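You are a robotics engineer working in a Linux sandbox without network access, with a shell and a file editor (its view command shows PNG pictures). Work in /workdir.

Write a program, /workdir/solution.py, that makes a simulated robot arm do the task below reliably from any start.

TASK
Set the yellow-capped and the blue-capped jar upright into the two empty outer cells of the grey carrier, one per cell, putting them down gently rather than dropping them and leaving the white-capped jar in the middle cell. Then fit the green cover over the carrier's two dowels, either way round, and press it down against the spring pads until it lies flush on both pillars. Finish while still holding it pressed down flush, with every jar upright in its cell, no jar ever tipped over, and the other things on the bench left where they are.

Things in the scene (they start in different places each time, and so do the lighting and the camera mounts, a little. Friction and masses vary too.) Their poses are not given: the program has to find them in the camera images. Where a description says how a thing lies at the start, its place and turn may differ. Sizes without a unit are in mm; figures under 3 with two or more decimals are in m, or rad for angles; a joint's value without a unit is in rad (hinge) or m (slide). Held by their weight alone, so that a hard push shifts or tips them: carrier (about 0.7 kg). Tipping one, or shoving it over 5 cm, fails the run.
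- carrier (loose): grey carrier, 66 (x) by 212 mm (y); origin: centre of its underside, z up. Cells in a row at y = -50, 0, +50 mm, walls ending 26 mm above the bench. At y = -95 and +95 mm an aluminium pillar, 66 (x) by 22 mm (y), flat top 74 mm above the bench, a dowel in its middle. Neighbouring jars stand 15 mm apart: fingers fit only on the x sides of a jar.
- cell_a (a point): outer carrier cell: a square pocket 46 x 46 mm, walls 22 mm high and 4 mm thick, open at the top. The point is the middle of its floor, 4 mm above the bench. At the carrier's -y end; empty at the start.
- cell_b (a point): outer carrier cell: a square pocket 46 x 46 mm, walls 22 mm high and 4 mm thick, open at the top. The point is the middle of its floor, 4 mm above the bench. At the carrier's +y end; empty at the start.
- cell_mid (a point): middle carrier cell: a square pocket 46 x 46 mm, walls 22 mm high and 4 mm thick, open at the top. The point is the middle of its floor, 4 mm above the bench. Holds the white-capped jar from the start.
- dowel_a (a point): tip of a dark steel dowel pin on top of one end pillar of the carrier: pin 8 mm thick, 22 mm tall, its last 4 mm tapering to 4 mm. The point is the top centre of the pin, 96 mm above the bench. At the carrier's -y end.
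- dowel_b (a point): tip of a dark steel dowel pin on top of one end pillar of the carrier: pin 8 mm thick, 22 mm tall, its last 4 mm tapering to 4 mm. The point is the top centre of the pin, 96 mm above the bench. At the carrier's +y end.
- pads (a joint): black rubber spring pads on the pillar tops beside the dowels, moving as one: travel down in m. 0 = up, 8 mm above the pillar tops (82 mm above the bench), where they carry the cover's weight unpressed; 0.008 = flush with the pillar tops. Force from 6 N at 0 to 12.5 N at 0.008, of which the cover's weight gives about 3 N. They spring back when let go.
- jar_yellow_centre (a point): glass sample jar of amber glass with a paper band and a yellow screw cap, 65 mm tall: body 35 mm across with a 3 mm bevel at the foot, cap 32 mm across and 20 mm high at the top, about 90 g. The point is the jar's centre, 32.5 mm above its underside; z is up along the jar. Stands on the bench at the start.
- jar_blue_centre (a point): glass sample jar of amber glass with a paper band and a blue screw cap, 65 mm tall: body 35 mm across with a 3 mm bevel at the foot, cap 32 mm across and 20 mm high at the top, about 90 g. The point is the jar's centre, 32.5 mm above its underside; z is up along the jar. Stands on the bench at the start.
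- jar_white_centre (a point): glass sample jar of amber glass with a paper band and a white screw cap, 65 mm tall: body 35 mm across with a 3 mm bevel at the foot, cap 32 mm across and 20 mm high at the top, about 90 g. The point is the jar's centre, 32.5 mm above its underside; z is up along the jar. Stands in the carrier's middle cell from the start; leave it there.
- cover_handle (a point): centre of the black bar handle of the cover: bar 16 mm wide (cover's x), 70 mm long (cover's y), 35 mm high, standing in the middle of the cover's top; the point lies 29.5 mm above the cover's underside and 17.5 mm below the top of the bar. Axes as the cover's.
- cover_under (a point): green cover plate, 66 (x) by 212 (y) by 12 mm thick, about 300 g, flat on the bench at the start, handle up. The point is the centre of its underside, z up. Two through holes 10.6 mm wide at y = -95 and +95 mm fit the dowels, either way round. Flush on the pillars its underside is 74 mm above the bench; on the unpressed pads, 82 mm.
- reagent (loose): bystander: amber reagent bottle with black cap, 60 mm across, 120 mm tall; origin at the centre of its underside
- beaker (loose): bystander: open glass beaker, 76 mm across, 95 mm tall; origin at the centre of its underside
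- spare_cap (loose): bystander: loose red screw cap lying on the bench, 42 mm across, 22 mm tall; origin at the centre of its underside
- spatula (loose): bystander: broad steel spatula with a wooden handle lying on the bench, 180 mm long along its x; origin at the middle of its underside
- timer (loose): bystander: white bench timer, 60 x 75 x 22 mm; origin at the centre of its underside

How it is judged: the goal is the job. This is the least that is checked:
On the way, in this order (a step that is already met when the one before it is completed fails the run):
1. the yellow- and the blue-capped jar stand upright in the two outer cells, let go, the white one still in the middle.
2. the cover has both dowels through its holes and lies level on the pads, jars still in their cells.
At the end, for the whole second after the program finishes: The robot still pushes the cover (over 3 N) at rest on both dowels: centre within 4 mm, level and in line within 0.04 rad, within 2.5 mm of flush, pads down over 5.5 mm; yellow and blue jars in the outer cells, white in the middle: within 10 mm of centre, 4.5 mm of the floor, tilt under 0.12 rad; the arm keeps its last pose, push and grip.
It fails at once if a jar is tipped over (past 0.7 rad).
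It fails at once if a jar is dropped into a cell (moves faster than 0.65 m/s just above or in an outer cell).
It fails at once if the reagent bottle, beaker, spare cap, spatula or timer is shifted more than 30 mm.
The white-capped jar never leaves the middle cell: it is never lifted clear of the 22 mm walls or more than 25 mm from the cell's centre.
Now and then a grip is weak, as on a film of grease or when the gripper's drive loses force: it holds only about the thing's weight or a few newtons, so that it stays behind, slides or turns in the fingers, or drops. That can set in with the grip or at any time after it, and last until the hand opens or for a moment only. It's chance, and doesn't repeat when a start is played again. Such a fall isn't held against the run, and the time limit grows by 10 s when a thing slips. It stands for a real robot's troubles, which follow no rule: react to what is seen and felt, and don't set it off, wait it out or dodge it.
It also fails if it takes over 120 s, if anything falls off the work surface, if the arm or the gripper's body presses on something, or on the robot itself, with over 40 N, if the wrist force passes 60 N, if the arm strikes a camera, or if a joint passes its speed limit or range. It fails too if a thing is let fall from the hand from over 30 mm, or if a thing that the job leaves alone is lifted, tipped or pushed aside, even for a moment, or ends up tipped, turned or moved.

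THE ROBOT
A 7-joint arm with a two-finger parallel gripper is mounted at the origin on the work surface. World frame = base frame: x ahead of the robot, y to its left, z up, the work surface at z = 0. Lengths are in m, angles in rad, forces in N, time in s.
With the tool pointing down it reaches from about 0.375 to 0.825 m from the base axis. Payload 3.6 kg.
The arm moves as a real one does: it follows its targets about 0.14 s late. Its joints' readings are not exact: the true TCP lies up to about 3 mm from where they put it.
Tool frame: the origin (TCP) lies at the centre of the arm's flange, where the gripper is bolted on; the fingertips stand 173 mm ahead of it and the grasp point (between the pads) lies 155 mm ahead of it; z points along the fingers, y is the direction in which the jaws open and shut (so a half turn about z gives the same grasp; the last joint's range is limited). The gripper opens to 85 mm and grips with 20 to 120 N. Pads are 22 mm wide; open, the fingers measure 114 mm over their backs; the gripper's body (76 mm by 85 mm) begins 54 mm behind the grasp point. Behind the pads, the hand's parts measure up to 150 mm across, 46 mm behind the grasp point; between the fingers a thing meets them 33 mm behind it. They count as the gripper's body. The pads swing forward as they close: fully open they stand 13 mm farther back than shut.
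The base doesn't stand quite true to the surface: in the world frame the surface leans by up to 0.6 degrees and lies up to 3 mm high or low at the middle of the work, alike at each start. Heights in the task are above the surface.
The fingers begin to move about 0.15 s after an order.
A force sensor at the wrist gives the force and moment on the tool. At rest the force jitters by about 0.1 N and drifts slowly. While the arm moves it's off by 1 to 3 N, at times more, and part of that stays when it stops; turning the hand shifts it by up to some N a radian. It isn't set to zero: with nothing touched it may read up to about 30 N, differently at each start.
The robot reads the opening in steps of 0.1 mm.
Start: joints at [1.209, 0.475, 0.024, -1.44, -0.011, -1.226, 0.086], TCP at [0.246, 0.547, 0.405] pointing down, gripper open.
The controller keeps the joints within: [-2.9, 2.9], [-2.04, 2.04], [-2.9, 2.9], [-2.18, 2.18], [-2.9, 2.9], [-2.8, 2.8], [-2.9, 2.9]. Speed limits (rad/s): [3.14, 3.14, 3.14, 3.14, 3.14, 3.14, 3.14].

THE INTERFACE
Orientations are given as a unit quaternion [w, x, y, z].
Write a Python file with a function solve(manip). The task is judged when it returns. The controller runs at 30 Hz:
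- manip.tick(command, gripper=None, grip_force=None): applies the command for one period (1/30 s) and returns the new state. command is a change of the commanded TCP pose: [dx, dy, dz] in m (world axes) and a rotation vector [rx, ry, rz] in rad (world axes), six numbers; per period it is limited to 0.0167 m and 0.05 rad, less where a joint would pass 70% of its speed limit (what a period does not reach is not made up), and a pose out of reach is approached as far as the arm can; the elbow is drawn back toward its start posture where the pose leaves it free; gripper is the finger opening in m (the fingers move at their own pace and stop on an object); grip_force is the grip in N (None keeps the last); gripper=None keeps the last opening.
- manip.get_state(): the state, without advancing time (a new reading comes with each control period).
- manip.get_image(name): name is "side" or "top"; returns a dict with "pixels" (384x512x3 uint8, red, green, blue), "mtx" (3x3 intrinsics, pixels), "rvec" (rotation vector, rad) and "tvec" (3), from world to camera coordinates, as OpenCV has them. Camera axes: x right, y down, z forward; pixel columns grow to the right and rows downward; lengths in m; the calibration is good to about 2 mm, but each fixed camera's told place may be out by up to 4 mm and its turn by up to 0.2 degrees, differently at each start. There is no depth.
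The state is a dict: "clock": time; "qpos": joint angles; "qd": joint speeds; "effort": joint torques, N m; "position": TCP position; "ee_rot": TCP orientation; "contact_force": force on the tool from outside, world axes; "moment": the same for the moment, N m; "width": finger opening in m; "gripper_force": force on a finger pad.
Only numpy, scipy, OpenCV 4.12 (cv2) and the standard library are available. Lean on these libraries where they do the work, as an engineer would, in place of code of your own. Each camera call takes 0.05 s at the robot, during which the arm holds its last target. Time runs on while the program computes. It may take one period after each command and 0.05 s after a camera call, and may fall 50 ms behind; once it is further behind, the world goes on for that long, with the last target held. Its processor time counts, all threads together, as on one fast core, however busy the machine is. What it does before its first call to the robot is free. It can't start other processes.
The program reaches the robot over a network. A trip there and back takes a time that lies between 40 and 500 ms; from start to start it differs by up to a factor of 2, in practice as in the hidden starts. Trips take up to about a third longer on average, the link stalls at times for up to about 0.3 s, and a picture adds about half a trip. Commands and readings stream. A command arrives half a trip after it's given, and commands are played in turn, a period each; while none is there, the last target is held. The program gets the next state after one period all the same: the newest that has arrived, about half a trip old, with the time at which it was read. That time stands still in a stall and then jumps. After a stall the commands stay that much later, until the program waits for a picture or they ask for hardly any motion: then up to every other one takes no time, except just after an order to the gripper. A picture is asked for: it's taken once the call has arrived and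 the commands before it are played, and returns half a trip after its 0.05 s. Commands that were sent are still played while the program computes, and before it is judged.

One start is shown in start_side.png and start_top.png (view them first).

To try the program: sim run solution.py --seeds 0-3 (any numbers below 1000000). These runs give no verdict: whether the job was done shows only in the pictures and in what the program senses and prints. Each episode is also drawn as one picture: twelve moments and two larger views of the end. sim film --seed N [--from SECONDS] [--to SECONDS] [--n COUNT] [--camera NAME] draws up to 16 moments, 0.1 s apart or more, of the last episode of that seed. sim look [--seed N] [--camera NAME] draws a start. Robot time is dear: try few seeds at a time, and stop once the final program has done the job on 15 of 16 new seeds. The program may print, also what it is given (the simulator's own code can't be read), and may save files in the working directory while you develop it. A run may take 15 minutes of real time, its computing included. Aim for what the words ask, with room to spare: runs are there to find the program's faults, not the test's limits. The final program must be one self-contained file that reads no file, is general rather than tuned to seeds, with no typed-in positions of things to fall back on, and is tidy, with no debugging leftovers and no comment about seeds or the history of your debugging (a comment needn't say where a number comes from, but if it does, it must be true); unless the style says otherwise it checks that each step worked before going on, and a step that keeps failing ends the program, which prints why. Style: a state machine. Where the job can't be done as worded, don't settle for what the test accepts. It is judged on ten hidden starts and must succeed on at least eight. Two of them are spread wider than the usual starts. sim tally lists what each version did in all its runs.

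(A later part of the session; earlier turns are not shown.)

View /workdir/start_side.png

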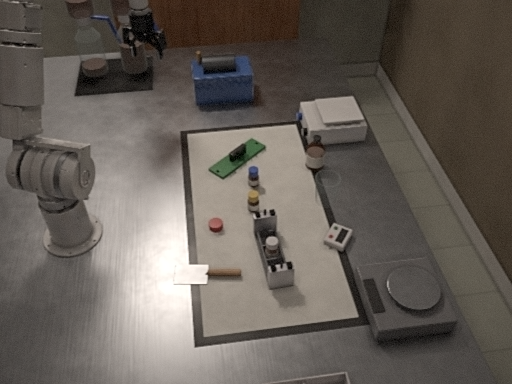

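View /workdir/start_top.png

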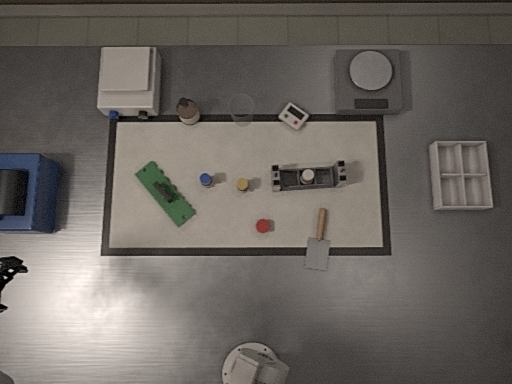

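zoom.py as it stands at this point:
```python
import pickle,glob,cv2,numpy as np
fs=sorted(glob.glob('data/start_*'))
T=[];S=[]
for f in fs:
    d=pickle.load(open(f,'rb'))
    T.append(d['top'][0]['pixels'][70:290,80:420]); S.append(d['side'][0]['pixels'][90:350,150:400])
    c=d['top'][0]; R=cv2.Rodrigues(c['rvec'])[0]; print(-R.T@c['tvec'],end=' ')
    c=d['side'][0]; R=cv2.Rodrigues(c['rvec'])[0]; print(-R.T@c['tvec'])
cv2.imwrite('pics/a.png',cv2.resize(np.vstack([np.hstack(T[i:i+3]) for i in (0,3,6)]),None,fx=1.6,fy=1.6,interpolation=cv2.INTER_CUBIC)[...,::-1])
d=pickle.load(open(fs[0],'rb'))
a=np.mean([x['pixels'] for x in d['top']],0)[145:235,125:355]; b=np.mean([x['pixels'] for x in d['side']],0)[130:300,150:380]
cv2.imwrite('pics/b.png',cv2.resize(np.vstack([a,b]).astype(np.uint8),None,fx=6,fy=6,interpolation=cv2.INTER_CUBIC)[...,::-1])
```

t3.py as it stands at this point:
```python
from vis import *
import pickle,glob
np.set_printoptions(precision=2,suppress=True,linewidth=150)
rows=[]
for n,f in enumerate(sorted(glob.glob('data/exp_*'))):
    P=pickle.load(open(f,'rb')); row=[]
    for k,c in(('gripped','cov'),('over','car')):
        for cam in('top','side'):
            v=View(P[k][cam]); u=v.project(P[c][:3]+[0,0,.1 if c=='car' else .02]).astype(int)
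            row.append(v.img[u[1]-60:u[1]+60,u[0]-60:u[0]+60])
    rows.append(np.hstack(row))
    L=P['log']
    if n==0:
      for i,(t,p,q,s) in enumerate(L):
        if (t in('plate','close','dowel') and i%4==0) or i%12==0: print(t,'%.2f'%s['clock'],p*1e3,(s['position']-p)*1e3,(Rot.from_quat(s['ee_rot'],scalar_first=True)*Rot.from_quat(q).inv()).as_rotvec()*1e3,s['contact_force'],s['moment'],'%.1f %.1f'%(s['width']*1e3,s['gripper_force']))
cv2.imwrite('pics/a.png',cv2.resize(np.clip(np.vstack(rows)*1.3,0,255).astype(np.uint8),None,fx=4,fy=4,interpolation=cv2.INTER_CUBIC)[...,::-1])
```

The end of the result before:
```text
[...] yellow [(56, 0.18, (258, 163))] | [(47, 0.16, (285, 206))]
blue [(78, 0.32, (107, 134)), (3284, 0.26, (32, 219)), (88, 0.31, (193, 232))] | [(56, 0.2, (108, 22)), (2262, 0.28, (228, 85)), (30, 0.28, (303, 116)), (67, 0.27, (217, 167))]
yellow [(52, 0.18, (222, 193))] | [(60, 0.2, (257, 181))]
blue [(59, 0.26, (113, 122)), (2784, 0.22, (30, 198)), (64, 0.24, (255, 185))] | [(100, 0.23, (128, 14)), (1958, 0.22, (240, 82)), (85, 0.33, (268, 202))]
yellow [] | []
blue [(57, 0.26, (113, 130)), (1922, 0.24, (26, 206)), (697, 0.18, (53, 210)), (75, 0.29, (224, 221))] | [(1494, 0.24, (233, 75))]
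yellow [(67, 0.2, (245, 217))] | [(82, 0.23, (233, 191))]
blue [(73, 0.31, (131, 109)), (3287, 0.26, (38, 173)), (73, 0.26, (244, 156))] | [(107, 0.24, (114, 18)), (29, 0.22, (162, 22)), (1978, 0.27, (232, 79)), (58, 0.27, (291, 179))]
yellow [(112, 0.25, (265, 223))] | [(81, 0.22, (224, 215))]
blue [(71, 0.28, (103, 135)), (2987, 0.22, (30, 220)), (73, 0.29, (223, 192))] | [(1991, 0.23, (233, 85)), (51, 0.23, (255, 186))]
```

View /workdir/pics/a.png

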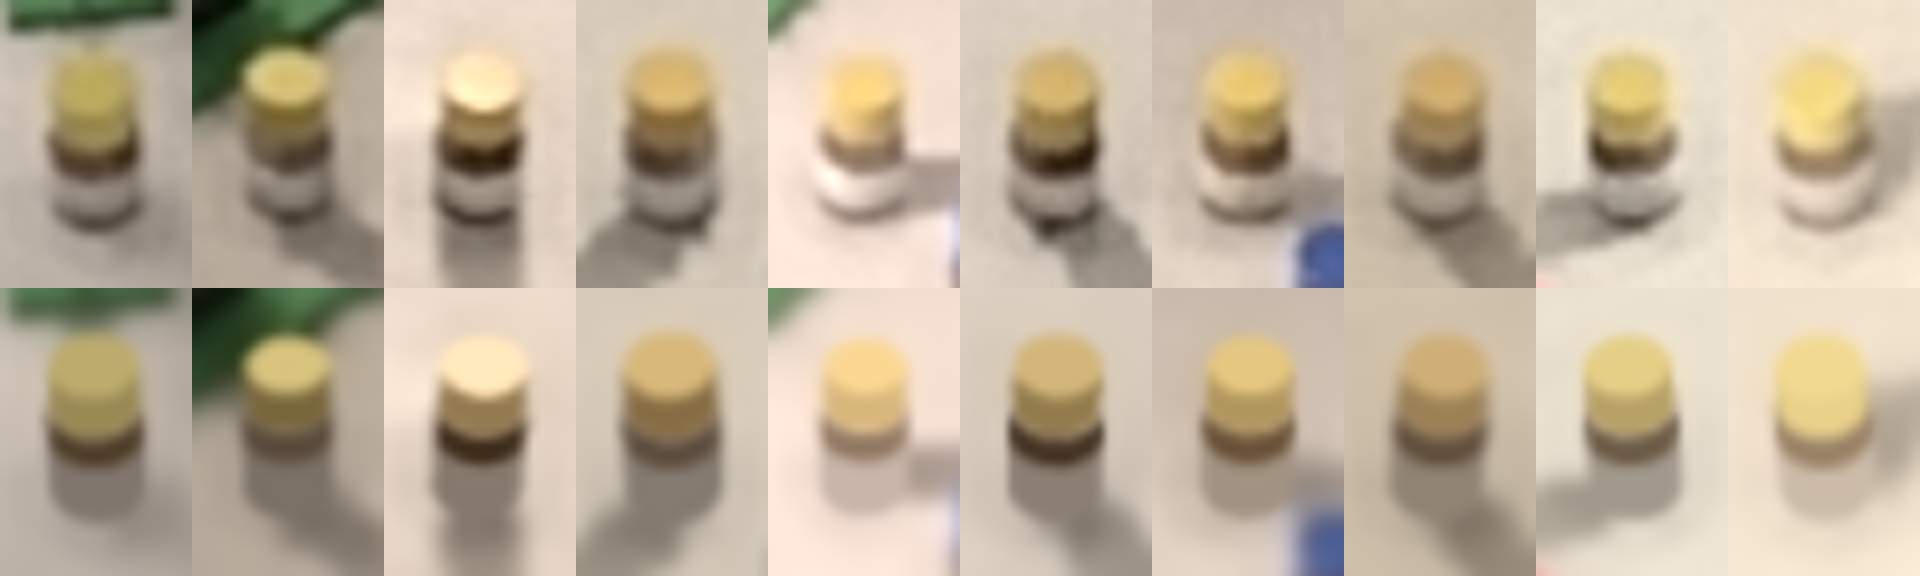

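```bash
cd /workdir; cat > solution.py <<'E'
"""Put the yellow and the blue jar into the carrier, fit the cover and hold it pressed down.

Things are found by a coarse search in the pictures and then measured by fitting a drawn
model to them. The cameras' calibration is too rough for the dowels, so whatever the hand
holds is measured again, against the carrier, before it goes in. All contacts are made in
slow descents watched by the force sensor. The job is a state machine, see class Job.

A pose of a thing is [x, y, z, yaw, tilt about its x, tilt about its y] of its underside.
"""
from collections import Counter, deque

import cv2
import numpy as np
from scipy.spatial.transform import Rotation

MM = 1e-3
RATE = 30
UP = np.array([0.0, 0.0, 1.0])

# The things.
CELLS = (-50 * MM, 50 * MM)
CELL_FLOOR, WALL_TOP = 4 * MM, 26 * MM
FLUSH, PAD_TOP, DOWEL_TOP = 74 * MM, 82 * MM, 96 * MM
PLATE = 12 * MM
JAR_WIDTH, HANDLE_WIDTH = 35 * MM, 16 * MM
COLOURS = ("yellow", "blue")

# The hand.
JAR_OPEN, JAR_RELEASE, HANDLE_OPEN = 60 * MM, 50 * MM, 40 * MM
JAR_GRIP, HANDLE_GRIP = 40.0, 70.0
JAR_DEPTH = 205 * MM        # TCP above the foot of a jar held with the fingertips 35 mm up it
COVER_DEPTH = 184 * MM      # TCP above the underside of the cover, fingertips on the plate
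PAD_SWING = 3.6 * MM        # the fingertips' advance from HANDLE_OPEN to the handle's width

# The motions.
PARK = np.array([0.27, 0.33, 0.36])     # clear of both cameras' view of the work
TRAVEL_Z = 0.315                        # TCP height at which the fingers pass over everything
JAR_CARRY = 38 * MM                     # low, so that a jar which slips out stays standing
COVER_CARRY = 132 * MM
COVER_HOVER = DOWEL_TOP + 11 * MM
STAGE = 85 * MM                         # from a cell to where a jar is checked, beside the carrier
PRESS_FORCE = 22.0
MAX_TRIES = 4


class Failure(Exception):
    """The job cannot go on."""


class Slip(Exception):
    """The grip has weakened or the thing has moved in it."""


def rz(angle):
    return Rotation.from_rotvec(angle * UP).as_matrix()


def wrap(angle):
    """The smallest turn that equals `angle` up to half turns."""
    return (angle + np.pi / 2) % np.pi - np.pi / 2


def flat_pose(xy, yaw=0.0, z=0.0):
    return np.array([xy[0], xy[1], z, yaw, 0.0, 0.0])


def axes_of(pose):
    return rz(pose[3]) @ Rotation.from_rotvec([pose[4], pose[5], 0]).as_matrix()


def point_on(pose, x=0.0, y=0.0, z=0.0):
    return pose[:3] + axes_of(pose) @ [x, y, z]


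# ---------------------------------------------------------------- cameras

GRID_ORIGIN, GRID_STEP, GRID_SHAPE = np.array([0.25, -0.6]), 2 * MM, (320, 600)
GRID_XY = GRID_ORIGIN + GRID_STEP * np.indices(GRID_SHAPE).transpose(1, 2, 0)
IN_REACH = np.abs(np.linalg.norm(GRID_XY, axis=2) - 0.585) < 0.245


class View:
    """A white-balanced picture with its calibration."""

    def __init__(self, shot, gain=None):
        self.K = np.array(shot["mtx"], float)
        self.R = cv2.Rodrigues(np.array(shot["rvec"], float))[0]
        self.t = np.array(shot["tvec"], float).ravel()
        self.img = shot["pixels"].astype(np.float32)
        if gain is None:
            gain = 150 / np.median(self.plan(0)[IN_REACH][::7], axis=0)
        self.gain = gain
        self.img *= gain

    @property
    def eye(self):
        return -self.R.T @ self.t

    def project(self, points):
        q = (points @ self.R.T + self.t) @ self.K.T
        return q[..., :2] / q[..., 2:]

    def plan(self, z):
        """The picture as a map, on the grid, of the level plane at height z."""
        to_pixels = self.K @ np.column_stack(
            [self.R[:, 1] * GRID_STEP, self.R[:, 0] * GRID_STEP, self.R @ [*GRID_ORIGIN, z] + self.t])
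        return cv2.warpPerspective(self.img, to_pixels, GRID_SHAPE[::-1], borderMode=cv2.BORDER_REPLICATE,
                                   flags=cv2.INTER_LINEAR | cv2.WARP_INVERSE_MAP)

    def correct(self, seen, true):
        """Move the camera so that what it saw at pose `seen` appears at pose `true`."""
        turn = rz(seen[3] - true[3])
        self.t = self.t + self.R @ (seen[:3] - turn @ true[:3])
        self.R = self.R @ turn


def blur(img, sigma):
    return cv2.GaussianBlur(img, (0, 0), sigma)


def tint(img, colour):
    """How strongly each pixel has the colour, whatever its brightness."""
    r, g, b = cv2.split(img)
    excess = {"green": g - np.maximum(r, b), "blue": b - np.maximum(r, g),
              "yellow": np.minimum(r, g) - b - 0.7 * np.abs(r - g)}[colour]
    return excess / (np.maximum(np.maximum(r, g), b) + 20)


def near(xy, radius):
    return np.linalg.norm(GRID_XY - xy, axis=2) < radius


# ---------------------------------------------------------------- models, in mm
# A model is a list of layers drawn in turn, a layer a list of convex parts, a part a list of
# faces (corners, normal, name). Faces of one name share a colour; IGNORE masks the picture.

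IGNORE = "ignore"


def prism(name, outline, z0, z1, faceted):
    low, high = (np.column_stack([outline, np.full(len(outline), z)]) * MM for z in (z0, z1))
    faces = []
    for i in range(len(outline) if z1 > z0 else 0):
        edge = low[i] - low[i - 1]
        faces.append((np.array([low[i - 1], low[i], high[i], high[i - 1]]),
                      np.array([edge[1], -edge[0], 0]), (name, i * faceted)))
    return faces + [(high, UP, (name, "top"))]


def box(name, x, y, size_x, size_y, z0, z1):
    corners = np.array([[-1, -1], [1, -1], [1, 1], [-1, 1]]) * [size_x / 2, size_y / 2]
    return prism(name, corners + [x, y], z0, z1, True)


def cylinder(name, x, y, diameter, z0, z1, sides=16):
    a = np.linspace(0, 2 * np.pi, sides, endpoint=False)
    return prism(name, np.column_stack([np.cos(a), np.sin(a)]) * diameter / 2 + [x, y], z0, z1, False)


ENDS = (-95, 95)
JAR = [[cylinder("foot", 0, 0, 34, 1, 7)], [cylinder("band", 0, 0, 35, 7, 27)],
       [cylinder("glass", 0, 0, 35, 27, 45)], [cylinder("cap", 0, 0, 32, 45, 65)]]
HELD_JAR = JAR + [[box("finger", x, 0, 10, 22, 35, 75) for x in (-22.5, 22.5)],
                  [box(IGNORE, 0, 0, 90, 36, 75, 120)]]
COVER = [[box("plate", 0, 0, 66, 212, 0, 12)], [cylinder("hole", 0, y, 10.6, 12, 12) for y in ENDS],
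         [box("handle", 0, 0, 16, 70, 12, 47)]]
HELD_COVER = COVER[:2] + [[box(IGNORE, 0, 0, 40, 80, 12, 50)]]
CARRIER = [[box("base", 0, 0, 66, 168, 0, 4)],
           [box("wall", x, 0, 4, 154, 4, 26) for x in (-25, 25)]
           + [box("wall", 0, y, 46, 4, 4, 26) for y in (-75, -25, 25, 75)],
           [box(f"pillar{y}", 0, y, 66, 22, 0, 74) for y in ENDS]
           + [cylinder(IGNORE, 0, y, 38, 26, 69, 8) for y in (-50, 0, 50)],
           [box("pad", x, y, 14, 18, 74, 82) for x in (-21, 21) for y in ENDS]
           + [cylinder("dowel", 0, y, 7.5, 74, 95, 8) for y in ENDS]]


class Match:
    """Compares one view with a drawing of a model, whose colours it learns from the view."""

    FINE = 4        # samples per pixel edge
    OUTLIER = 30    # colour error from which a pixel counts less

    def __init__(self, view, model, pose, hidden=None):
        self.view = view
        eye = axes_of(pose).T @ (view.eye - pose[:3])
        faces = [face for layer in model
                 for part in sorted(layer, key=lambda p: -np.linalg.norm((p[-1][0].mean(0) - eye)[:2]))
                 for face in part if face[1] @ (eye - face[0][0]) > 0]
        self.names = [("background",)] + list(dict.fromkeys(face[2] for face in faces))
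        self.labels = [self.names.index(face[2]) for face in faces]
        self.corners = np.vstack([face[0] for face in faces])
        self.cuts = np.cumsum([0] + [len(face[0]) for face in faces])
        uv = view.project(self.corners @ axes_of(pose).T + pose[:3])
        size = np.array(view.img.shape[1::-1])
        self.low = np.clip(uv.min(0).astype(int) - 9, 0, size - 8)
        high = np.clip(uv.max(0).astype(int) + 10, self.low + 8, size)
        self.window = np.s_[self.low[1]:high[1], self.low[0]:high[0]]
        self.img = view.img[self.window]
        self.shape = self.img.shape[:2]
        pixel = np.arange(np.prod(self.shape)).reshape(self.shape)
        self.slots = np.kron(pixel, np.ones((self.FINE, self.FINE), int)) * len(self.names)
        self.hidden = hidden(self, pose) if hidden else np.zeros(self.shape, bool)

    def shares(self, pose):
        """The share of each pixel that each name covers."""
        uv = self.view.project(self.corners @ axes_of(pose).T + pose[:3])
        uv = np.round(((uv - self.low + 0.5) * self.FINE - 0.5) * 16).astype(np.int32)
        drawing = np.zeros(self.slots.shape, np.uint8)
        for a, b, label in zip(self.cuts, self.cuts[1:], self.labels):
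            cv2.fillConvexPoly(drawing, uv[a:b], label, cv2.LINE_8, 4)
        counts = np.bincount((self.slots + drawing).ravel(), minlength=np.prod(self.shape) * len(self.names))
        counts = counts.astype(np.float32).reshape(*self.shape, -1)
        return cv2.GaussianBlur(counts / self.FINE ** 2, (3, 3), 0.45)

    def share_of(self, shares, *name):
        return shares[..., [n[:len(name)] == name for n in self.names]].sum(-1)

    def learn(self, pose):
        """Estimate the background, the faces' colours and the pixels' weights."""
        shares = self.shares(pose)
        outside = (shares[..., 0] > 0.99).astype(np.float32)
        self.background = blur(self.img * outside[..., None], 1.2) / (blur(outside, 1.2)[..., None] + 1e-9)
        self.used = cv2.dilate(np.uint8(shares[..., 0] < 0.9), np.ones((3, 3))) > 0
        self.used &= (self.share_of(shares, IGNORE) < 0.05) & ~self.hidden
        mix = shares[self.used][:, 1:]
        wanted = (self.img - shares[..., :1] * self.background)[self.used]
        weight = np.ones((len(mix), 1), np.float32)
        for _ in range(2):
            normal = (mix * weight).T @ mix + 0.01 * np.eye(mix.shape[1], dtype=np.float32)
            self.colours = np.linalg.solve(normal, (mix * weight).T @ wanted)
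            error = np.linalg.norm(mix @ self.colours - wanted, axis=1, keepdims=True)
            weight = 1 / (1 + (error / self.OUTLIER) ** 2)
        self.weight = np.sqrt(weight) / self.OUTLIER

    def residual(self, pose):
        shares = self.shares(pose)[self.used]
        drawn = shares[:, 1:] @ self.colours + shares[:, :1] * self.background[self.used]
        return ((drawn - self.img[self.used]) * self.weight).ravel()


NUDGE = np.array([1 * MM, 1 * MM, 1 * MM, 0.012, 0.015, 0.04])     # each about a third of a pixel
ANY = np.inf


def fit(views, model, start, spread, expected=None, hidden=None):
    """Refine a pose by reweighted Gauss-Newton steps.

    `spread` is how far each entry is likely to lie from `expected`; 0 keeps it as it is.
    """
    pose = np.array(start, float)
    expected = pose.copy() if expected is None else expected
    free = np.flatnonzero(spread)
    nudges = np.diag(NUDGE)[free]
    matches = [Match(view, model, pose, hidden) for view in views]

    def residual(p):
        return np.concatenate([m.residual(p) for m in matches] + [(p - expected)[free] / np.take(spread, free)])

    for _ in range(15):
        for match in matches:
            match.learn(pose)
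        slopes = np.column_stack([(residual(pose + d) - residual(pose - d)) / 2 for d in nudges])
        step = np.linalg.lstsq(slopes, -residual(pose), rcond=None)[0]
        pose += np.clip(1.4 * step, -3, 3) @ nudges
        if np.abs(step).max() < 0.05:
            break
    return pose


ON_BENCH = [ANY, ANY, 0, ANY, 0, 0]
UPRIGHT = [ANY, ANY, 0, 0, 0, 0]


# ---------------------------------------------------------------- finding things

def find_carrier(view, guess=None):
    """Search for four dark pads on light pillars and, lacking a guess, a white cap between dark cells."""
    def light(z, sigma):
        return np.log(blur(cv2.cvtColor(view.plan(z), cv2.COLOR_RGB2GRAY), sigma) + 20)

    pad, pillar = light(0.081, 1), light(0.076, 0.7)
    if guess is None:
        cap, cell = light(0.067, 3), light(0.02, 4)
        spots = np.argwhere(IN_REACH & (cap > cv2.blur(cap, (35, 35)) + 0.05))
        yaws = np.radians(np.arange(-90, 90, 2))
    else:
        spots = np.argwhere(near(guess[:2], 25 * MM))
        yaws = guess[3] + np.radians(np.arange(-8, 9))
    index = spots @ [GRID_SHAPE[1], 1]
    best = (-np.inf,)
    for yaw in yaws:
        turn = rz(yaw)[:2, :2] * MM / GRID_STEP

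        def at(img, x, y):
            return img.take(index + np.round(turn @ [x, y]).astype(int) @ [GRID_SHAPE[1], 1], mode="clip")

        contrasts = [at(pillar, 9 * side, y) - at(pad, 21 * side, y) for side in (-1, 1) for y in ENDS]
        if guess is None:
            contrasts += [at(cap, 0, 0) - at(cell, 0, y) for y in (-50, 50)]
        score = np.min(contrasts, 0) + 0.5 * np.mean(contrasts, 0)
        best = max(best, (score.max(), yaw, *spots[score.argmax()]))
    if best[0] < 0.2:
        raise Failure("the carrier is not to be seen")
    return fit([view], CARRIER, flat_pose(GRID_XY[best[2:]], best[1]), ON_BENCH)


def cap_map(view, colour, z):
    """Response to a cap-sized spot of the colour at height z."""
    strength = np.clip(tint(view.plan(z), colour), 0, 0.25)
    return cv2.blur(strength, (13, 13)) - 1.5 * cv2.blur(strength, (37, 37))


def find_jar(views, colour):
    """Where both views show the cap at the height of a standing jar's, or None."""
    top, side = (cap_map(view, colour, 60 * MM) for view in views)
    score = np.minimum(top, cv2.dilate(side, np.ones((5, 5)))) * IN_REACH
    if score.max() < 0.04:
        return None
    spot = GRID_XY.reshape(-1, 2)[score.argmax()]
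    return GRID_XY.reshape(-1, 2)[(top * near(spot, 10 * MM)).argmax()]


def green_points(view, z):
    """The plate's green, mapped onto the plane at height z."""
    mask = cv2.morphologyEx(np.uint8(tint(view.plan(z), "green") > 0.1), cv2.MORPH_OPEN, np.ones((3, 3)))
    count, labels, stats, _ = cv2.connectedComponentsWithStats(cv2.dilate(mask, np.ones((15, 15))))
    if count < 2:
        raise Failure("the cover is not to be seen")
    return GRID_XY[(labels == 1 + stats[1:, cv2.CC_STAT_AREA].argmax()) & (mask > 0)]


def find_cover(views):
    """The cover's pose, flat on the bench or wherever it has come to lie."""
    def outline(view, z):
        centre, size, angle = cv2.minAreaRect(np.float32(green_points(view, z)))
        return np.array(centre), size, np.radians(angle) + (np.pi / 2 if size[0] > size[1] else 0)

    apart = [outline(views[1], z)[0] - outline(views[0], z)[0] for z in (0.0, 0.1)]
    change = (apart[1] - apart[0]) / 0.1
    z = np.clip(-apart[0] @ change / (change @ change), PLATE, 0.12)
    centre, size, yaw = outline(views[0], z)
    if min(size) < 45 * MM or not 160 * MM < max(size) < 240 * MM:
        raise Failure("the cover does not lie handle up in plain view")
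    start = flat_pose(centre, wrap(yaw), z - PLATE)
    pose = fit(views, COVER, start, [ANY, ANY, ANY, ANY, 0.1, 0.05])
    if pose[2] < 6 * MM:
        pose = fit(views[:1], COVER, flat_pose(pose, pose[3]), ON_BENCH)
    return pose


def arm_in_the_way(match, pose):
    """Pixels near where the middle of the plate should be green and is not."""
    plate = match.share_of(match.shares(pose), "plate", "top") > 0.9
    missing = (cv2.erode(np.uint8(plate), np.ones((3, 3))) > 0) & (tint(match.img, "green") < 0.08)
    return cv2.dilate(np.uint8(missing), cv2.getStructuringElement(cv2.MORPH_ELLIPSE, (9, 9))) > 0


def measure_held_cover(views, expected):
    """The pose of the cover in the hand, of which the arm hides a good part."""
    rows, shifts = [np.eye(3) / 0.01], [np.zeros(3)]
    for view in views:
        match = Match(view, HELD_COVER, expected)
        body = 1 - match.shares(expected)[..., 0]
        green = np.clip(tint(match.img, "green"), 0, 0.15)
        score = cv2.matchTemplate(green, (body - blur(body, 2))[6:-6, 6:-6], cv2.TM_CCORR)
        shifts.append(np.array(cv2.minMaxLoc(score)[3]) - 6.0)
        rows.append((view.project(expected[:3] + MM * np.eye(3)) - view.project(expected[:3])).T / MM)
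    pose = expected.copy()
    pose[:3] += np.linalg.lstsq(np.vstack(rows), np.concatenate(shifts), rcond=None)[0]
    for _ in range(2):
        pose = fit(views, HELD_COVER, pose, [0.01, 0.01, 0.005, 0.002, 0.01, 0], expected, arm_in_the_way)
    return pose


def measure_held_jar(view, colour, expected):
    """The pose of the jar in the hand, from the side and taking its height as known."""
    score = cap_map(view, colour, expected[2] + 55 * MM) * near(expected[:2], 25 * MM)
    if score.max() < 0.015:
        return None
    start = flat_pose(GRID_XY.reshape(-1, 2)[score.argmax()], expected[3], expected[2])
    return fit([view], HELD_JAR, start, UPRIGHT)


class Scene:
    """Where everything is, with both cameras brought to agree on the carrier's pose."""

    def __init__(self, views, earlier=None):
        top, side = views
        self.gains = [view.gain for view in views]
        self.seen = [find_carrier(top, earlier and earlier.seen[0])]
        self.seen.append(find_carrier(side, self.seen[0]))
        self.carrier = self.seen[0] + (self.seen[1] - self.seen[0]) * [0.45, 0.35, 0, 0.5, 0, 0]
        self.correct(views)
        self.cover = find_cover(views)
        self.loose, self.placed = {}, {}
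        for colour in COLOURS:
            xy = find_jar(views, colour)
            if xy is None:
                raise Failure(f"the {colour} jar is not standing on the bench or in a cell")
            x, y = self.on_carrier(xy)
            if abs(x) > 40 * MM or abs(y) > 110 * MM:
                self.loose[colour] = fit([top], JAR, flat_pose(xy), UPRIGHT)[:2]
            elif max(abs(x), abs(abs(y) - CELLS[1])) < 10 * MM:
                self.placed[colour] = CELLS[int(y > 0)]
            else:
                raise Failure(f"the {colour} jar is askew on the carrier")
        bench = top.plan(0.01)
        odd = np.linalg.norm(blur(bench, 1) - cv2.medianBlur(np.uint8(bench.clip(0, 255)), 101), axis=2) > 40
        self.clutter = odd | ~IN_REACH

    def correct(self, views):
        for view, seen in zip(views, self.seen):
            view.correct(seen, self.carrier)

    def on_carrier(self, xy):
        return rz(-self.carrier[3])[:2, :2] @ (xy - self.carrier[:2])


class Surroundings:
    """What one loose jar and the hand that moves it have to keep clear of."""

    def __init__(self, scene, colour):
        def line(pose, a, b):
            return np.linspace(point_on(pose, *a), point_on(pose, *b), 12)[:, :2]

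        self.start = scene.loose[colour]
        rods = [(line(scene.carrier, (-0.022, y * MM), (0.022, y * MM)), 0.016, DOWEL_TOP) for y in ENDS]
        rods.append((line(scene.carrier, (0, -0.07), (0, 0.07)), 0.027, 0.069))
        rods.append((line(scene.cover, (0, -0.035), (0, 0.035)), 0.008, scene.cover[2] + 0.047))
        rods += [(xy[None], 0.018, 0.065) for other, xy in scene.loose.items() if other != colour]
        self.posts = np.array([[*xy, radius, top] for points, radius, top in rods for xy in points])
        free = ~scene.clutter | near(self.start, 35 * MM)
        self.free_radius = cv2.distanceTransform(np.uint8(free), cv2.DIST_L2, 3) * GRID_STEP

    def gaps(self, points):
        """Distances from each point to each known thing."""
        return np.linalg.norm(points[..., None, :] - self.posts[:, :2], axis=-1) - self.posts[:, 2]

    def room(self, points):
        """Distances from the points to anything that does not look like bare bench."""
        ij = np.clip(np.round((points - GRID_ORIGIN) / GRID_STEP).astype(int), 0, np.array(GRID_SHAPE) - 1)
        return self.free_radius[ij[..., 0], ij[..., 1]]

    def best_jaws(self, liked):
        """The direction for the jaws that leaves the open hand most room around the jar."""
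        def merit(turn):
            along = np.array([[-1], [1]]) * [np.cos(liked + turn), np.sin(liked + turn)]
            fingers = self.gaps(self.start + 0.040 * along).min() - 0.014
            knuckles = self.gaps(self.start + 0.058 * along)[:, self.posts[:, 3] > 0.07].min() - 0.022
            return (5 * min(fingers, knuckles, 0.018) + min(self.room(self.start + 0.07 * along).min(), 0.02)
                    - 0.006 * abs(turn))

        return liked + max(np.radians(np.arange(-90, 90, 10)), key=merit)

    def route(self, goal):
        """(cost, corner, carrying height) of a short, low way to `goal`, over bare bench if it can be."""
        middle = (self.start + goal) / 2
        offsets = np.linspace(-0.16, 0.16, 9)
        corners = middle + np.array([[x, y] for x in offsets for y in offsets])
        u = np.linspace(0, 1, 16)[None, :, None]
        ways = np.concatenate([self.start + u * (corners - self.start)[:, None],
                               goal + u * (corners - goal)[:, None]], axis=1)
        tops = np.where(self.gaps(ways) < 0.034, self.posts[:, 3], 0).max(axis=(1, 2))
        heights = np.maximum(JAR_CARRY, tops + 0.012)
        lengths = np.linalg.norm(corners - self.start, axis=1) + np.linalg.norm(corners - goal, axis=1)
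        costs = (lengths * (1 + (self.room(ways) < 0.02).mean(1)) + 20 * (heights - JAR_CARRY)
                 + 0.1 * np.linalg.norm(corners - middle, axis=1) + 0.1 * (self.room(goal) < 0.02)
                 + 10 * np.maximum(0, ways[..., 0].max(1) - max(self.start[0], 0.66))
                 + 10 * np.maximum(0, 0.38 - np.linalg.norm(ways, axis=2).min(1)))
        best = costs.argmin()
        return costs[best], corners[best], heights[best]


# ---------------------------------------------------------------- the arm

def hand_axes(jaws):
    """Tool pointing down, with the jaws opening in the direction `jaws`."""
    return Rotation.from_matrix(rz(jaws + np.pi / 2) @ np.diag([1.0, -1.0, -1.0]))


class Arm:
    """Streams motions to the robot and keeps its latest readings."""

    def __init__(self, manip):
        self.manip = manip
        self.state = manip.get_state()
        self.recent = deque([self.state], maxlen=6)
        self.target, self.target_axes = self.position.copy(), self.axes
        self.held_width = self.held_force = None

    @property
    def position(self):
        return self.state["position"]

    @property
    def axes(self):
        return Rotation.from_quat(self.state["ee_rot"], scalar_first=True)

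    @property
    def jaws(self):
        x, y, _ = self.axes.apply([0, 1, 0])
        return np.arctan2(y, x)

    def mean(self, key, count=6):
        return np.mean([state[key] for state in list(self.recent)[-count:]], axis=0)

    def step(self, target=None, axes=None, **gripper):
        target = self.target if target is None else target
        axes = self.target_axes if axes is None else axes
        turn = (axes * self.target_axes.inv()).as_rotvec()
        self.state = self.manip.tick(np.r_[target - self.target, turn], **gripper)
        self.target, self.target_axes = target, axes
        if self.state["clock"] > self.recent[-1]["clock"]:
            self.recent.append(self.state)

    def wait(self, seconds, until=lambda: True, patience=1.5):
        """Hold still for `seconds` by the robot's clock, and then until a condition is met."""
        start = self.state["clock"]
        while (waited := self.state["clock"] - start) < seconds + patience:
            self.step()
            if waited >= seconds and until():
                break

    def settle(self):
        self.wait(0.55, lambda: np.ptp([s["position"] for s in self.recent], axis=0).max() < 0.25 * MM)

    def arrive(self):
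        """Come to rest in free space and take the pose read there for the commanded one."""
        self.settle()
        self.target, self.target_axes = self.position.copy(), self.axes

    def reachable(self, jaws, xy):
        """Of the equal grasps half a turn apart, the nearest that keeps the last joint in range."""
        middle = np.arctan2(xy[1], xy[0]) - np.pi / 2
        options = [middle + wrap(jaws - middle) + k * np.pi for k in (-1, 0, 1)]
        now = middle + (self.jaws - middle + np.pi) % (2 * np.pi) - np.pi
        return min((a for a in options if abs(a - middle) < 2.5), key=lambda a: abs(a - now))

    def move(self, goal, axes=None, speed=0.3, watch=False, swing=False):
        """Move smoothly along a line or, with `swing`, in an arc about the base."""
        start, start_axes, goal = self.target, self.target_axes, np.array(goal, float)
        turn = np.zeros(3) if axes is None else (axes * start_axes.inv()).as_rotvec()
        length = np.linalg.norm(goal - start)
        seconds = max(1.5 * length / speed, np.linalg.norm(turn) * 1.15, np.sqrt(6 * length / 1.2), 0.1)
        for u in np.linspace(0, 1, int(seconds * RATE) + 2)[1:]:
            u = u * u * (3 - 2 * u)
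            point = start + u * (goal - start)
            if swing:
                radius = (1 - u) * np.hypot(*start[:2]) + u * np.hypot(*goal[:2])
                point[:2] *= radius / np.hypot(*point[:2])
            self.step(point, Rotation.from_rotvec(u * turn) * start_axes)
            if watch:
                self.check_grip()

    def shift(self, offset, turn=(0, 0, 0), **options):
        self.move(self.target + offset, Rotation.from_rotvec(turn) * self.target_axes, **options)

    def travel(self, xy, axes=None, z=TRAVEL_Z):
        """Rise, and cross the bench above everything on it."""
        if self.target[2] < TRAVEL_Z - 5 * MM:
            self.move([*self.target[:2], TRAVEL_Z])
        self.move([xy[0], xy[1], z], axes, speed=0.45, swing=True)

    def lower(self, depth, force, speed=6 * MM, rest=None, down=-UP):
        """Creep down, at most `depth`, until pushed back by `force`; tell whether that happened.

        The target is kept close to the latest reading, so that a late reading cannot let the
        force build up, and on contact it is drawn back to where the contact was felt.
        """
        rest = self.mean("contact_force") if rest is None else rest
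        start, start_read = self.target, self.position
        ordered, idle = 0.0, 0
        while idle < 0.7 * RATE or (ordered < depth and idle < 3 * RATE):
            reached = (self.position - start_read) @ down
            if (rest - self.mean("contact_force", 2)) @ down > force:
                self.step(start + min(ordered, reached) * down)
                return True
            advance = max(0.0, min(speed / RATE, depth - ordered, reached + 2.4 * MM - ordered))
            ordered, idle = ordered + advance, 0 if advance > 0.01 * MM else idle + 1
            self.step(start + ordered * down)
        return False

    def grip(self, width, force):
        """Close the fingers and tell whether they hold something of that width."""
        self.step(gripper=0.0, grip_force=force)
        self.wait(0.8, lambda: np.ptp([s["width"] for s in self.recent]) < 0.25 * MM
                  and self.state["width"] < width + 4 * MM)
        self.held_width, self.held_force = self.state["width"], force
        return abs(self.held_width - width) < 2.5 * MM

    def check_grip(self):
        if abs(self.mean("width", 2) - self.held_width) > 1.5 * MM:
            raise Slip(f"the opening has gone to {self.state['width'] / MM:.1f} mm")
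        if self.mean("gripper_force", 3) < 0.35 * self.held_force:
            raise Slip(f"the grip has fallen to {self.state['gripper_force']:.0f} N")

    @property
    def empty(self):
        return self.state["width"] < 8 * MM

    def release(self, opening):
        self.step(gripper=opening)
        self.wait(0.4, lambda: self.state["width"] > opening - 3 * MM)


# ---------------------------------------------------------------- the job

class Job:
    """The state machine: each state is a method that checks its result and returns the next."""

    def __init__(self, manip):
        self.manip = manip
        self.arm = Arm(manip)
        self.scene = None
        self.tries = Counter()
        self.colour = self.cell = self.around = None    # the jar in hand, its cell and its surroundings
        self.jar_offset = None                          # from the TCP to that jar, as the cameras see it
        self.cover_depth = None                         # TCP above the held cover's underside
        self.rest_force = self.rest_moment = None       # wrist readings with the cover touching nothing

    def run(self):
        state = self.survey
        while state:
            self.say(state.__name__)
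            state = state()

    def say(self, text):
        print(f"{self.arm.state['clock']:6.1f} s  {text}")

    def attempt(self, step, limit=MAX_TRIES):
        self.tries[step] += 1
        if self.tries[step] > limit:
            raise Failure(f"could not {step} in {limit} tries")

    def look(self):
        """Both views, corrected as at the last survey."""
        views = [View(self.manip.get_image(name), gain) for name, gain in zip(("top", "side"), self.scene.gains)]
        self.scene.correct(views)
        return views

    def look_from_side(self):
        view = View(self.manip.get_image("side"), self.scene.gains[1])
        view.correct(self.scene.seen[1], self.scene.carrier)
        return view

    def survey(self):
        """Clear the view, find everything and choose what to do next."""
        if self.scene:
            self.arm.travel(PARK, hand_axes(self.arm.reachable(0.0, PARK)), PARK[2])
        for last in (False, True):
            try:
                self.scene = Scene([View(self.manip.get_image(name)) for name in ("top", "side")], self.scene)
                break
            except Failure:
                if last:
                    raise
        self.arm.wait(0.1)
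        return self.pick_jar if self.scene.loose else self.pick_cover

    # ---- jars

    def pick_jar(self):
        arm, scene = self.arm, self.scene
        self.colour = min(scene.loose, key=lambda c: np.linalg.norm(scene.loose[c] - scene.carrier[:2]))
        self.cell = next(cell for cell in CELLS if cell not in scene.placed.values())
        self.attempt(f"put the {self.colour} jar into a cell")
        self.around = Surroundings(scene, self.colour)
        xy = scene.loose[self.colour]
        axes = hand_axes(arm.reachable(self.around.best_jaws(scene.carrier[3]), xy))
        arm.step(gripper=JAR_OPEN, grip_force=JAR_GRIP)
        arm.travel(xy, axes)
        arm.arrive()
        arm.move([*xy, JAR_DEPTH], axes, speed=0.2)
        arm.settle()
        if arm.grip(JAR_WIDTH, JAR_GRIP):
            return self.carry_jar
        self.say(f"no jar in the grip: the opening is {arm.held_width / MM:.1f} mm")
        arm.release(JAR_OPEN)
        return self.survey

    def carry_jar(self):
        """Bring the jar beside its cell and measure how it hangs in the hand."""
        arm, carrier = self.arm, self.scene.carrier
        stages = [point_on(carrier, side * STAGE, self.cell)[:2] for side in (-1, 1)]
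        (_, corner, height), stage = min(((self.around.route(s), s) for s in stages), key=lambda r: r[0][0])
        axes = hand_axes(arm.reachable(carrier[3], stage))
        try:
            arm.move([*arm.target[:2], JAR_DEPTH + height], speed=0.12, watch=True)
            arm.move(arm.target, axes, watch=True)
            direct = np.allclose(corner, (self.around.start + stage) / 2)
            for xy in [stage] if direct else [corner, stage]:
                arm.move([*xy, JAR_DEPTH + height], speed=0.22, watch=True)
            arm.arrive()
            arm.check_grip()
            expected = flat_pose(arm.position, carrier[3], arm.position[2] - JAR_DEPTH)
            pose = measure_held_jar(self.look_from_side(), self.colour, expected)
            arm.wait(0.1)
            arm.check_grip()
            if pose is None or np.linalg.norm(pose[:2] - expected[:2]) > 13 * MM:
                raise Slip("the jar is not where the hand should hold it")
        except Slip as slip:
            self.say(f"slip: {slip}")
            return self.put_jar_back
        self.jar_offset = pose[:2] - expected[:2]
        self.say(f"jar seen {np.round(self.jar_offset / MM, 1)} mm off the hand")
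        return self.set_jar

    def put_jar_back(self):
        """Stand a poorly held jar on the nearest bare bench, to grip it anew."""
        arm = self.arm
        if not arm.empty:
            spots = GRID_XY[self.around.free_radius > 28 * MM]
            spots = spots[np.argsort(np.linalg.norm(spots - arm.target[:2], axis=1))[:2000]]
            spots = spots[self.around.gaps(spots).min(1) > 45 * MM]
            arm.move([*(spots[0] if len(spots) else self.around.start), arm.target[2]], speed=0.15)
            arm.settle()
        if not arm.empty:
            arm.lower(arm.position[2] - JAR_DEPTH + 3 * MM, 2.5, speed=10 * MM)
        arm.release(JAR_OPEN)
        return self.survey

    def set_jar(self):
        """Lower the jar into its cell until it stands, and let go."""
        arm = self.arm
        over = point_on(self.scene.carrier, 0, self.cell)[:2] - self.jar_offset
        arm.move([*over, arm.target[2]], speed=0.15)
        arm.move([*over, JAR_DEPTH + JAR_CARRY - 4 * MM], speed=0.1)
        arm.settle()
        touched = not arm.empty and arm.lower(arm.position[2] - JAR_DEPTH - CELL_FLOOR + 6 * MM, 2.5)
        height = arm.position[2] - JAR_DEPTH
        self.say(f"jar {'stopped' if touched else 'free'} at {height / MM:.1f} mm")
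        slid = abs(arm.state["width"] - arm.held_width) > 1.5 * MM
        if touched and height > WALL_TOP - 7 * MM and not slid:
            return self.lift_jar_off_wall
        arm.release(JAR_RELEASE)
        return self.survey

    def lift_jar_off_wall(self):
        """The jar has met the rim of its cell: take it off and start again from the bench."""
        arm = self.arm
        arm.move([*arm.target[:2], JAR_DEPTH + JAR_CARRY + 12 * MM], speed=0.1)
        arm.move([*point_on(self.scene.carrier, -STAGE, self.cell)[:2], arm.target[2]], speed=0.15)
        return self.put_jar_back

    # ---- cover

    def pick_cover(self):
        """Grip the handle with the fingertips on the plate, so that pressing needs no friction."""
        arm, cover, carrier = self.arm, self.scene.cover, self.scene.carrier
        self.attempt("fit the cover")
        normal = axes_of(cover) @ UP
        if normal[2] < np.cos(0.6):
            raise Failure("the cover lies too steeply to be gripped")
        turn = wrap(carrier[3] - cover[3])
        jaws = arm.reachable(cover[3], cover[:2])
        if not np.isclose(wrap(jaws + turn - np.arctan2(*carrier[1::-1])), 0, atol=2) or \
                abs(jaws + turn - np.arctan2(*carrier[1::-1]) + np.pi / 2) > 2.6:
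            jaws += np.pi if jaws + turn < np.arctan2(*carrier[1::-1]) - np.pi / 2 else -np.pi
        axes = Rotation.from_matrix(axes_of(cover) @ rz(-cover[3])) * hand_axes(jaws)
        above = point_on(cover, z=COVER_DEPTH + 55 * MM)
        arm.step(gripper=HANDLE_OPEN, grip_force=HANDLE_GRIP)
        arm.travel(above, axes, max(TRAVEL_Z, above[2]))
        arm.arrive()
        arm.move(above, axes)
        arm.move(point_on(cover, z=COVER_DEPTH + 5 * MM), speed=0.12)
        arm.settle()
        self.rest_force, self.rest_moment = arm.mean("contact_force"), arm.mean("moment")
        if arm.lower(18 * MM, 2.5, down=-normal):
            arm.shift(PAD_SWING * normal)
            arm.settle()
            if arm.grip(HANDLE_WIDTH, HANDLE_GRIP):
                seated = (np.linalg.norm(cover[:2] - carrier[:2]) < 4 * MM and abs(cover[2] - PAD_TOP) < 5 * MM
                          and abs(cover[4]) < 0.04)
                self.cover_depth = arm.position[2] - cover[2]
                return self.press_cover if seated else self.carry_cover
        self.say("the handle is not in the grip")
        arm.release(HANDLE_OPEN)
        return self.survey

    def carry_cover(self):
        arm, cover, carrier = self.arm, self.scene.cover, self.scene.carrier
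        axes = hand_axes(arm.jaws + wrap(carrier[3] - arm.jaws))
        try:
            arm.shift(15 * MM * UP, speed=0.06, watch=True)
            arm.move([*arm.target[:2], max(COVER_CARRY, cover[2] + 60 * MM) + COVER_DEPTH], watch=True)
            arm.move([*carrier[:2], COVER_CARRY + COVER_DEPTH], axes, watch=True)
            arm.move([*carrier[:2], COVER_HOVER + COVER_DEPTH], speed=0.08, watch=True)
            arm.arrive()
        except Slip as slip:
            self.say(f"slip: {slip}")
            return self.put_cover_back
        self.cover_depth = COVER_DEPTH
        self.tries["seat the cover on the dowels"] = 0
        return self.align_cover

    def put_cover_back(self):
        """Lay a poorly held cover down where it was taken from, to grip it anew."""
        arm, cover = self.arm, self.scene.cover
        if not arm.empty:
            if np.linalg.norm(arm.target[:2] - cover[:2]) > 20 * MM:
                arm.move([*arm.target[:2], COVER_CARRY + COVER_DEPTH])
                arm.move([*cover[:2], arm.target[2]], hand_axes(arm.jaws + wrap(cover[3] - arm.jaws)))
            arm.move([*arm.target[:2], min(arm.target[2], cover[2] + COVER_DEPTH + 25 * MM)], speed=0.15)
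            arm.settle()
        if not arm.empty:
            arm.lower(arm.position[2] - COVER_DEPTH - cover[2] + 3 * MM, 6.0, speed=10 * MM)
        arm.release(HANDLE_OPEN)
        return self.survey

    def held_cover(self, offset=(0, 0)):
        arm = self.arm
        yaw = self.scene.carrier[3] + wrap(arm.jaws - self.scene.carrier[3])
        expected = flat_pose(arm.position[:2] + offset, yaw, arm.position[2] - self.cover_depth)
        pose = measure_held_cover(self.look(), expected)
        arm.wait(0.1)
        return pose

    def align_cover(self):
        """Bring the holes over the dowels by sight."""
        arm, carrier = self.arm, self.scene.carrier
        offset = np.zeros(2)
        for _ in range(5):
            if arm.empty:
                break
            pose = self.held_cover(offset)
            offset = pose[:2] - arm.position[:2]
            self.cover_depth = arm.position[2] - pose[2]
            error = flat_pose(carrier, carrier[3], COVER_HOVER) - pose
            self.say(f"cover off by {np.round(error[:3] / MM, 1)} mm and {np.round(error[3:5], 3)} rad")
            if np.abs(error[:3]).max() > 20 * MM or abs(error[4]) > 0.15:
                break
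            tilt = error[4] if abs(error[4]) > 0.02 else 0.0
            turn = error[3] * UP + tilt * axes_of(carrier)[:, 0]
            lift = error[2] if abs(error[2]) > 3 * MM else 0.0
            arm.shift(np.array([*error[:2], lift]) + np.cross(turn, self.cover_depth * UP), turn, speed=0.03)
            arm.settle()
            if np.linalg.norm(error[:2]) + 0.095 * abs(error[3]) < 1.2 * MM and not tilt and not lift:
                self.rest_force, self.rest_moment = arm.mean("contact_force"), arm.mean("moment")
                return self.seat_cover
        self.say("the cover does not hold still in the hand")
        return self.put_cover_back

    def seat_cover(self):
        """Lower the cover over the dowels, onto the pads."""
        arm = self.arm
        self.attempt("seat the cover on the dowels")
        jammed = arm.lower(arm.position[2] - self.cover_depth - PAD_TOP - 2 * MM, 11.0, rest=self.rest_force)
        height = arm.position[2] - self.cover_depth
        if arm.empty:
            return self.put_cover_back
        if not jammed or height < PAD_TOP + 4 * MM:
            return self.press_cover
        self.say(f"stopped at {height / MM:.1f} mm by {np.round(arm.mean('contact_force', 2) - self.rest_force, 1)} N")
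        arm.shift((COVER_HOVER - height) * UP, speed=0.05)
        arm.settle()
        return self.align_cover

    def load(self):
        """The upward force on the cover, and where along the cover it acts."""
        arm = self.arm
        force = arm.mean("contact_force") - self.rest_force
        moment = arm.mean("moment") - self.rest_moment + np.cross(self.cover_depth * UP, force)
        return force[2], moment @ axes_of(self.scene.carrier)[:, 0] / max(force[2], 5.0)

    def press_cover(self):
        """Press harder than the pads can push back, with both pillars sharing the load."""
        arm = self.arm
        self.attempt("press the cover flush")
        arm.lower(16 * MM, 14.0, speed=4 * MM, rest=self.rest_force)
        for _ in range(12):
            arm.settle()
            force, lever = self.load()
            self.say(f"pressing with {force:.1f} N, {lever / MM:.0f} mm off the middle")
            if abs(force - PRESS_FORCE) < 4 and abs(lever) < 45 * MM:
                return self.confirm
            turn = np.sign(lever) * 0.004 * axes_of(self.scene.carrier)[:, 0] * (abs(lever) > 35 * MM)
            sink = np.clip((PRESS_FORCE - force) / 12, -1, 1) * MM
            arm.shift(np.cross(turn, self.cover_depth * UP) - sink * UP, turn)
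        return self.confirm

    def confirm(self):
        """See that the cover lies flush on the carrier, and feel that it is still pressed."""
        arm, carrier = self.arm, self.scene.carrier
        flush = flat_pose(carrier, carrier[3], FLUSH)
        error = measure_held_cover(self.look(), flush) - flush
        arm.wait(0.3)
        force, _ = self.load()
        self.say(f"cover {np.round(error[:3] / MM, 1)} mm and {np.round(error[3:5], 3)} rad from flush, {force:.1f} N")
        if np.linalg.norm(error[:2]) > 6 * MM or abs(error[2]) > 4 * MM or abs(error[4]) > 0.04:
            arm.release(HANDLE_OPEN)
            return self.survey
        if force < 16:
            return self.press_cover
        self.say("done: holding the cover pressed flush")
        return None


def solve(manip):
    job = Job(manip)
    try:
        job.run()
    except Failure as failure:
        job.say(f"giving up: {failure}")
E
cat > t5.py <<'E'
from solution import *
import solution as S
import pickle,glob,time
np.set_printoptions(precision=1,suppress=True,linewidth=170)
for f in sorted(glob.glob('data/start_*')):
    d=pickle.load(open(f,'rb'))
    for k in(0,1):
        V=[View(d['top'][k]),View(d['side'][k])]
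        t=time.process_time(); sc=Scene(V); t=time.process_time()-t
        print('%.1f'%t,sc.carrier[[0,1,3]]*1e3,(sc.seen[1]-sc.seen[0])[[0,1,3]]*1e3,sc.cover*1e3,[v*1e3 for v in sc.loose.values()])
    for c in COLOURS:
        a,b=(cap_map(v,c,.06) for v in V); s=np.minimum(a,cv2.dilate(b,np.ones((5,5))))*IN_REACH
        su=Surroundings(sc,c)
        print('     ',c,'%.3f %.3f'%(s.max(),(s*~near(sc.loose[c],.04)).max()),'side',(fit(V[1:],JAR,flat_pose(sc.loose[c]),UPRIGHT)[:2]-sc.loose[c])*1e3,'jaws %.0f'%np.degrees(su.best_jaws(sc.carrier[3])-sc.carrier[3]),[(round(float(r[0]),2),r[2]) for r in (su.route(point_on(sc.carrier,s*STAGE,-.05)[:2]) for s in(-1,1))])
for f in sorted(glob.glob('data/exp_*')):
    P=pickle.load(open(f,'rb')); sc=Scene([View(P['start'][c][0]) for c in('top','side')])
    for k,i in(('over',0),('over',1),('aside',0),('touch',0)):
        V=[View(P[k][c][i],g) for c,g in zip(('top','side'),sc.gains)]; sc.correct(V); s=P[k]['s']
        y=Rotation.from_quat(s['ee_rot'],scalar_first=True).apply([0,1,0])
        e=flat_pose(s['position'],wrap(np.arctan2(y[1],y[0])),s['position'][2]-COVER_DEPTH); t=time.process_time()
        p=measure_held_cover(V,e); print(k,(p-e)*1e3,'z %.1f'%(p[2]*1e3),'%.2f'%(time.process_time()-t))
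E
OMP_NUM_THREADS=1 python3 t5.py
```

```text
1.5 [624.2 -65.1 359.8] [  3.8 -14.8  -3.4] [518.5 168.9   0.   -3.9   0.    0. ] [array([505.5, -26.8]), array([631.7,  97.9])]
1.0 [624.2 -65.2 359.5] [  3.8 -15.1  -3.9] [518.5 168.8   0.   -4.2   0.    0. ] [array([505.6, -27. ]), array([631.7,  97.8])]
      yellow 0.133 0.014 side [2.3 5.9] jaws -60 [(0.15, np.float64(0.038)), (1.94, np.float64(0.081))]
      blue 0.144 0.036 side [-0.2  0.1] jaws 0 [(1.35, np.float64(0.077)), (1.05, np.float64(0.038))]
1.6 [ 493.  -124.6 -386.7] [-4.9 -2.3 -2.3] [ 487.7  209.9    0.  -915.     0.     0. ] [array([521.4, 118.6]), array([452.8,  30.9])]
1.3 [ 493.  -124.7 -387.2] [-4.9 -2.4 -1.2] [ 487.5  210.     0.  -917.1    0.     0. ] [array([521.1, 118.6]), array([452.6,  30.8])]
      yellow 0.109 0.007 side [-0.9 -0. ] jaws 30 [(0.58, np.float64(0.038)), (0.47, np.float64(0.038))]
      blue 0.148 0.010 side [-0.7  2.9] jaws 20 [(0.37, np.float64(0.038)), (0.56, np.float64(0.038))]
1.5 [ 521.7 -211.1 -324.3] [-0.5  1.7  1.9] [ 497.2  272.3    0.  -347.1    0.     0. ] [array([630. ,  49.5]), array([456.3,  47.4])]
1.5 [ 521.8 -211.1 -323.9] [-0.6  1.5  1.5] [ 497.1  272.     0.  -347.4    0.     0. ] [array([630. ,  49.3]), array([456.3,  47.5])]
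      yellow 0.075 0.008 side [-1.4  2.1] jaws 0 [(0.44, np.float64(0.038)), (0.4, np.float64(0.038))]
      blue 0.113 0.004 side [0.1 2.1] jaws 0 [(0.35, np.float64(0.038)), (0.44, np.float64(0.038))]
1.4 [ 513.8 -244.9   68. ] [-0.3 -2.  -2.9] [ 475.9  148.4    0.  1477.     0.     0. ] [array([448., -46.]), array([656.7,  58. ])]
1.1 [ 513.8 -245.    67.8] [-0.3 -1.9 -2.4] [ 475.8  148.6    0.  1476.3    0.     0. ] [array([448.1, -45.9]), array([656.7,  58.1])]
      yellow 0.106 0.009 side [0.9 0.2] jaws -40 [(0.45, np.float64(0.038)), (0.35, np.float64(0.038))]
      blue 0.137 0.012 side [ 0.6 -1.4] jaws -40 [(0.9, np.float64(0.038)), (0.39, np.float64(0.038))]
1.2 [ 590.1 -118.  -334.9] [ 0.4 -0.9 -1.6] [461.9 329.7   0.  929.1   0.    0. ] [array([560.7, 145.1]), array([604.7,  63.2])]
1.6 [ 590.2 -118.  -334.6] [ 0.1 -1.4 -1.9] [462.  329.3   0.  928.7   0.    0. ] [array([560.7, 144.9]), array([604.6,  63.4])]
      yellow 0.093 0.009 side [-1.2  4.7] jaws 0 [(0.29, np.float64(0.038)), (1.49, np.float64(0.081))]
      blue 0.147 0.063 side [-0.7  1.5] jaws 60 [(0.24, np.float64(0.038)), (1.18, np.float64(0.038))]
1.2 [ 674.6 -153.2 -170.4] [2.1 0.1 1.6] [524.8 340.    0.  893.8   0.    0. ] [array([602.3, -28.4]), array([420.9, 175.2])]
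1.1 [ 674.6 -153.2 -170.4] [2.1 0.1 2. ] [524.6 339.9   0.  894.4   0.    0. ] [array([602.2, -28.5]), array([420.9, 175.2])]
      yellow 0.116 0.014 side [-0.4  3.8] jaws 40 [(0.19, np.float64(0.038)), (2.3, np.float64(0.081))]
      blue 0.145 0.031 side [-1.5  0.6] jaws -40 [(0.45, np.float64(0.038)), (2.61, np.float64(0.081))]
1.3 [ 567.4 -278.6  -97.9] [ 3.2  1.7 -2. ] [ 628.8  260.     0.  1312.6    0.     0. ] [array([523.9,  80.8]), array([549.9, -15.7])]
1.3 [ 567.4 -278.5  -98.1] [ 3.2  1.7 -1.2] [ 628.5  260.     0.  1312.2    0.     0. ] [array([524. ,  80.7]), array([549.8, -15.7])]
      yellow 0.115 0.009 side [1.9 1.6] jaws -30 [(0.44, np.float64(0.038)), (0.85, np.float64(0.038))]
      blue 0.151 0.025 side [0.8 1.5] jaws 30 [(0.32, np.float64(0.038)), (0.79, np.float64(0.038))]
1.1 [ 461.3 -240.4  222.7] [-8.7  1.3  1.5] [ 527.6  296.6    0.  1454.3    0.     0. ] [array([622.1,  -4. ]), array([446.1,  86.6])]
0.9 [ 461.3 -240.5  223. ] [-8.7  1.2  2.1] [ 527.4  296.7    0.  1454.9    0.     0. ] [array([622.1,  -4. ]), array([446. ,  86.6])]
      yellow 0.081 0.009 side [-0.8  1.9] jaws 0 [(1.07, np.float64(0.038)), (0.3, np.float64(0.038))]
      blue 0.125 0.012 side [-1.7  3.1] jaws 0 [(0.92, np.float64(0.038)), (0.43, np.float64(0.038))]
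1.3 [ 549.9 -159.9 -217.7] [-2.9  0.5 -6.2] [ 552.3  254.6    0.  -223.5    0.     0. ] [array([442.,  30.]), array([622.5,  54.1])]
1.2 [ 549.9 -159.9 -218.1] [-3.   0.3 -6.7] [ 552.5  254.9    0.  -223.     0.     0. ] [array([442. ,  30.1]), array([622.2,  54. ])]
      yellow 0.131 0.005 side [0.7 3.4] jaws -30 [(0.22, np.float64(0.038)), (0.44, np.float64(0.038))]
      blue 0.144 0.060 side [-1.1 -0.4] jaws -10 [(0.44, np.float64(0.038)), (0.32, np.float64(0.038))]
1.1 [ 549.4 -163.8  231.6] [-1.8 -6.  -0.9] [ 475.6  270.2    0.  1063.5    0.     0. ] [array([430.6, -43.5]), array([533.1,  70.3])]
1.0 [ 549.6 -163.9  231.2] [-2.  -5.8 -0.3] [ 475.5  270.4    0.  1063.5    0.     0. ] [array([430.3, -43.3]), array([532.8,  70.3])]
      yellow 0.090 0.008 side [0.1 3.2] jaws 70 [(0.2, np.float64(0.038)), (0.64, np.float64(0.038))]
      blue 0.146 0.024 side [ 1.2 -0.4] jaws 0 [(1.02, np.float64(0.038)), (0.44, np.float64(0.038))]
over [  2.    0.9  -7.2   0.4 -59.1   0. ] z 97.5 0.33
over [  1.7   1.1  -7.6  -0.  -54.9   0. ] z 97.1 0.42
aside [  1.6   0.7  -4.5   2.3 -31.9   0. ] z 100.2 0.48
touch [  2.    0.9  -3.6   2.5 -25.7   0. ] z 92.7 0.49
over [ -0.9   2.5   0.7  -6.  -14.8   0. ] z 106.3 0.39
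over [ -1.    2.7   0.6  -5.2 -13.    0. ] z 106.2 0.67
aside [ -1.4   3.    0.7  -5.2 -21.6   0. ] z 106.3 0.89
touch [ -0.9   2.9   0.4  -5.2 -20.9   0. ] z 95.9 0.57
over [ -0.7   1.2  -3.   -2.5 -21.2   0. ] z 100.9 0.53
over [ -0.8   1.1  -3.4  -1.9 -25.1   0. ] z 100.5 0.58
aside [ -2.2   1.9  -0.9   0.6 -13.8   0. ] z 103.5 0.49
touch [ -2.4   1.6  -1.3   1.6 -19.9   0. ] z 95.0 0.15
```

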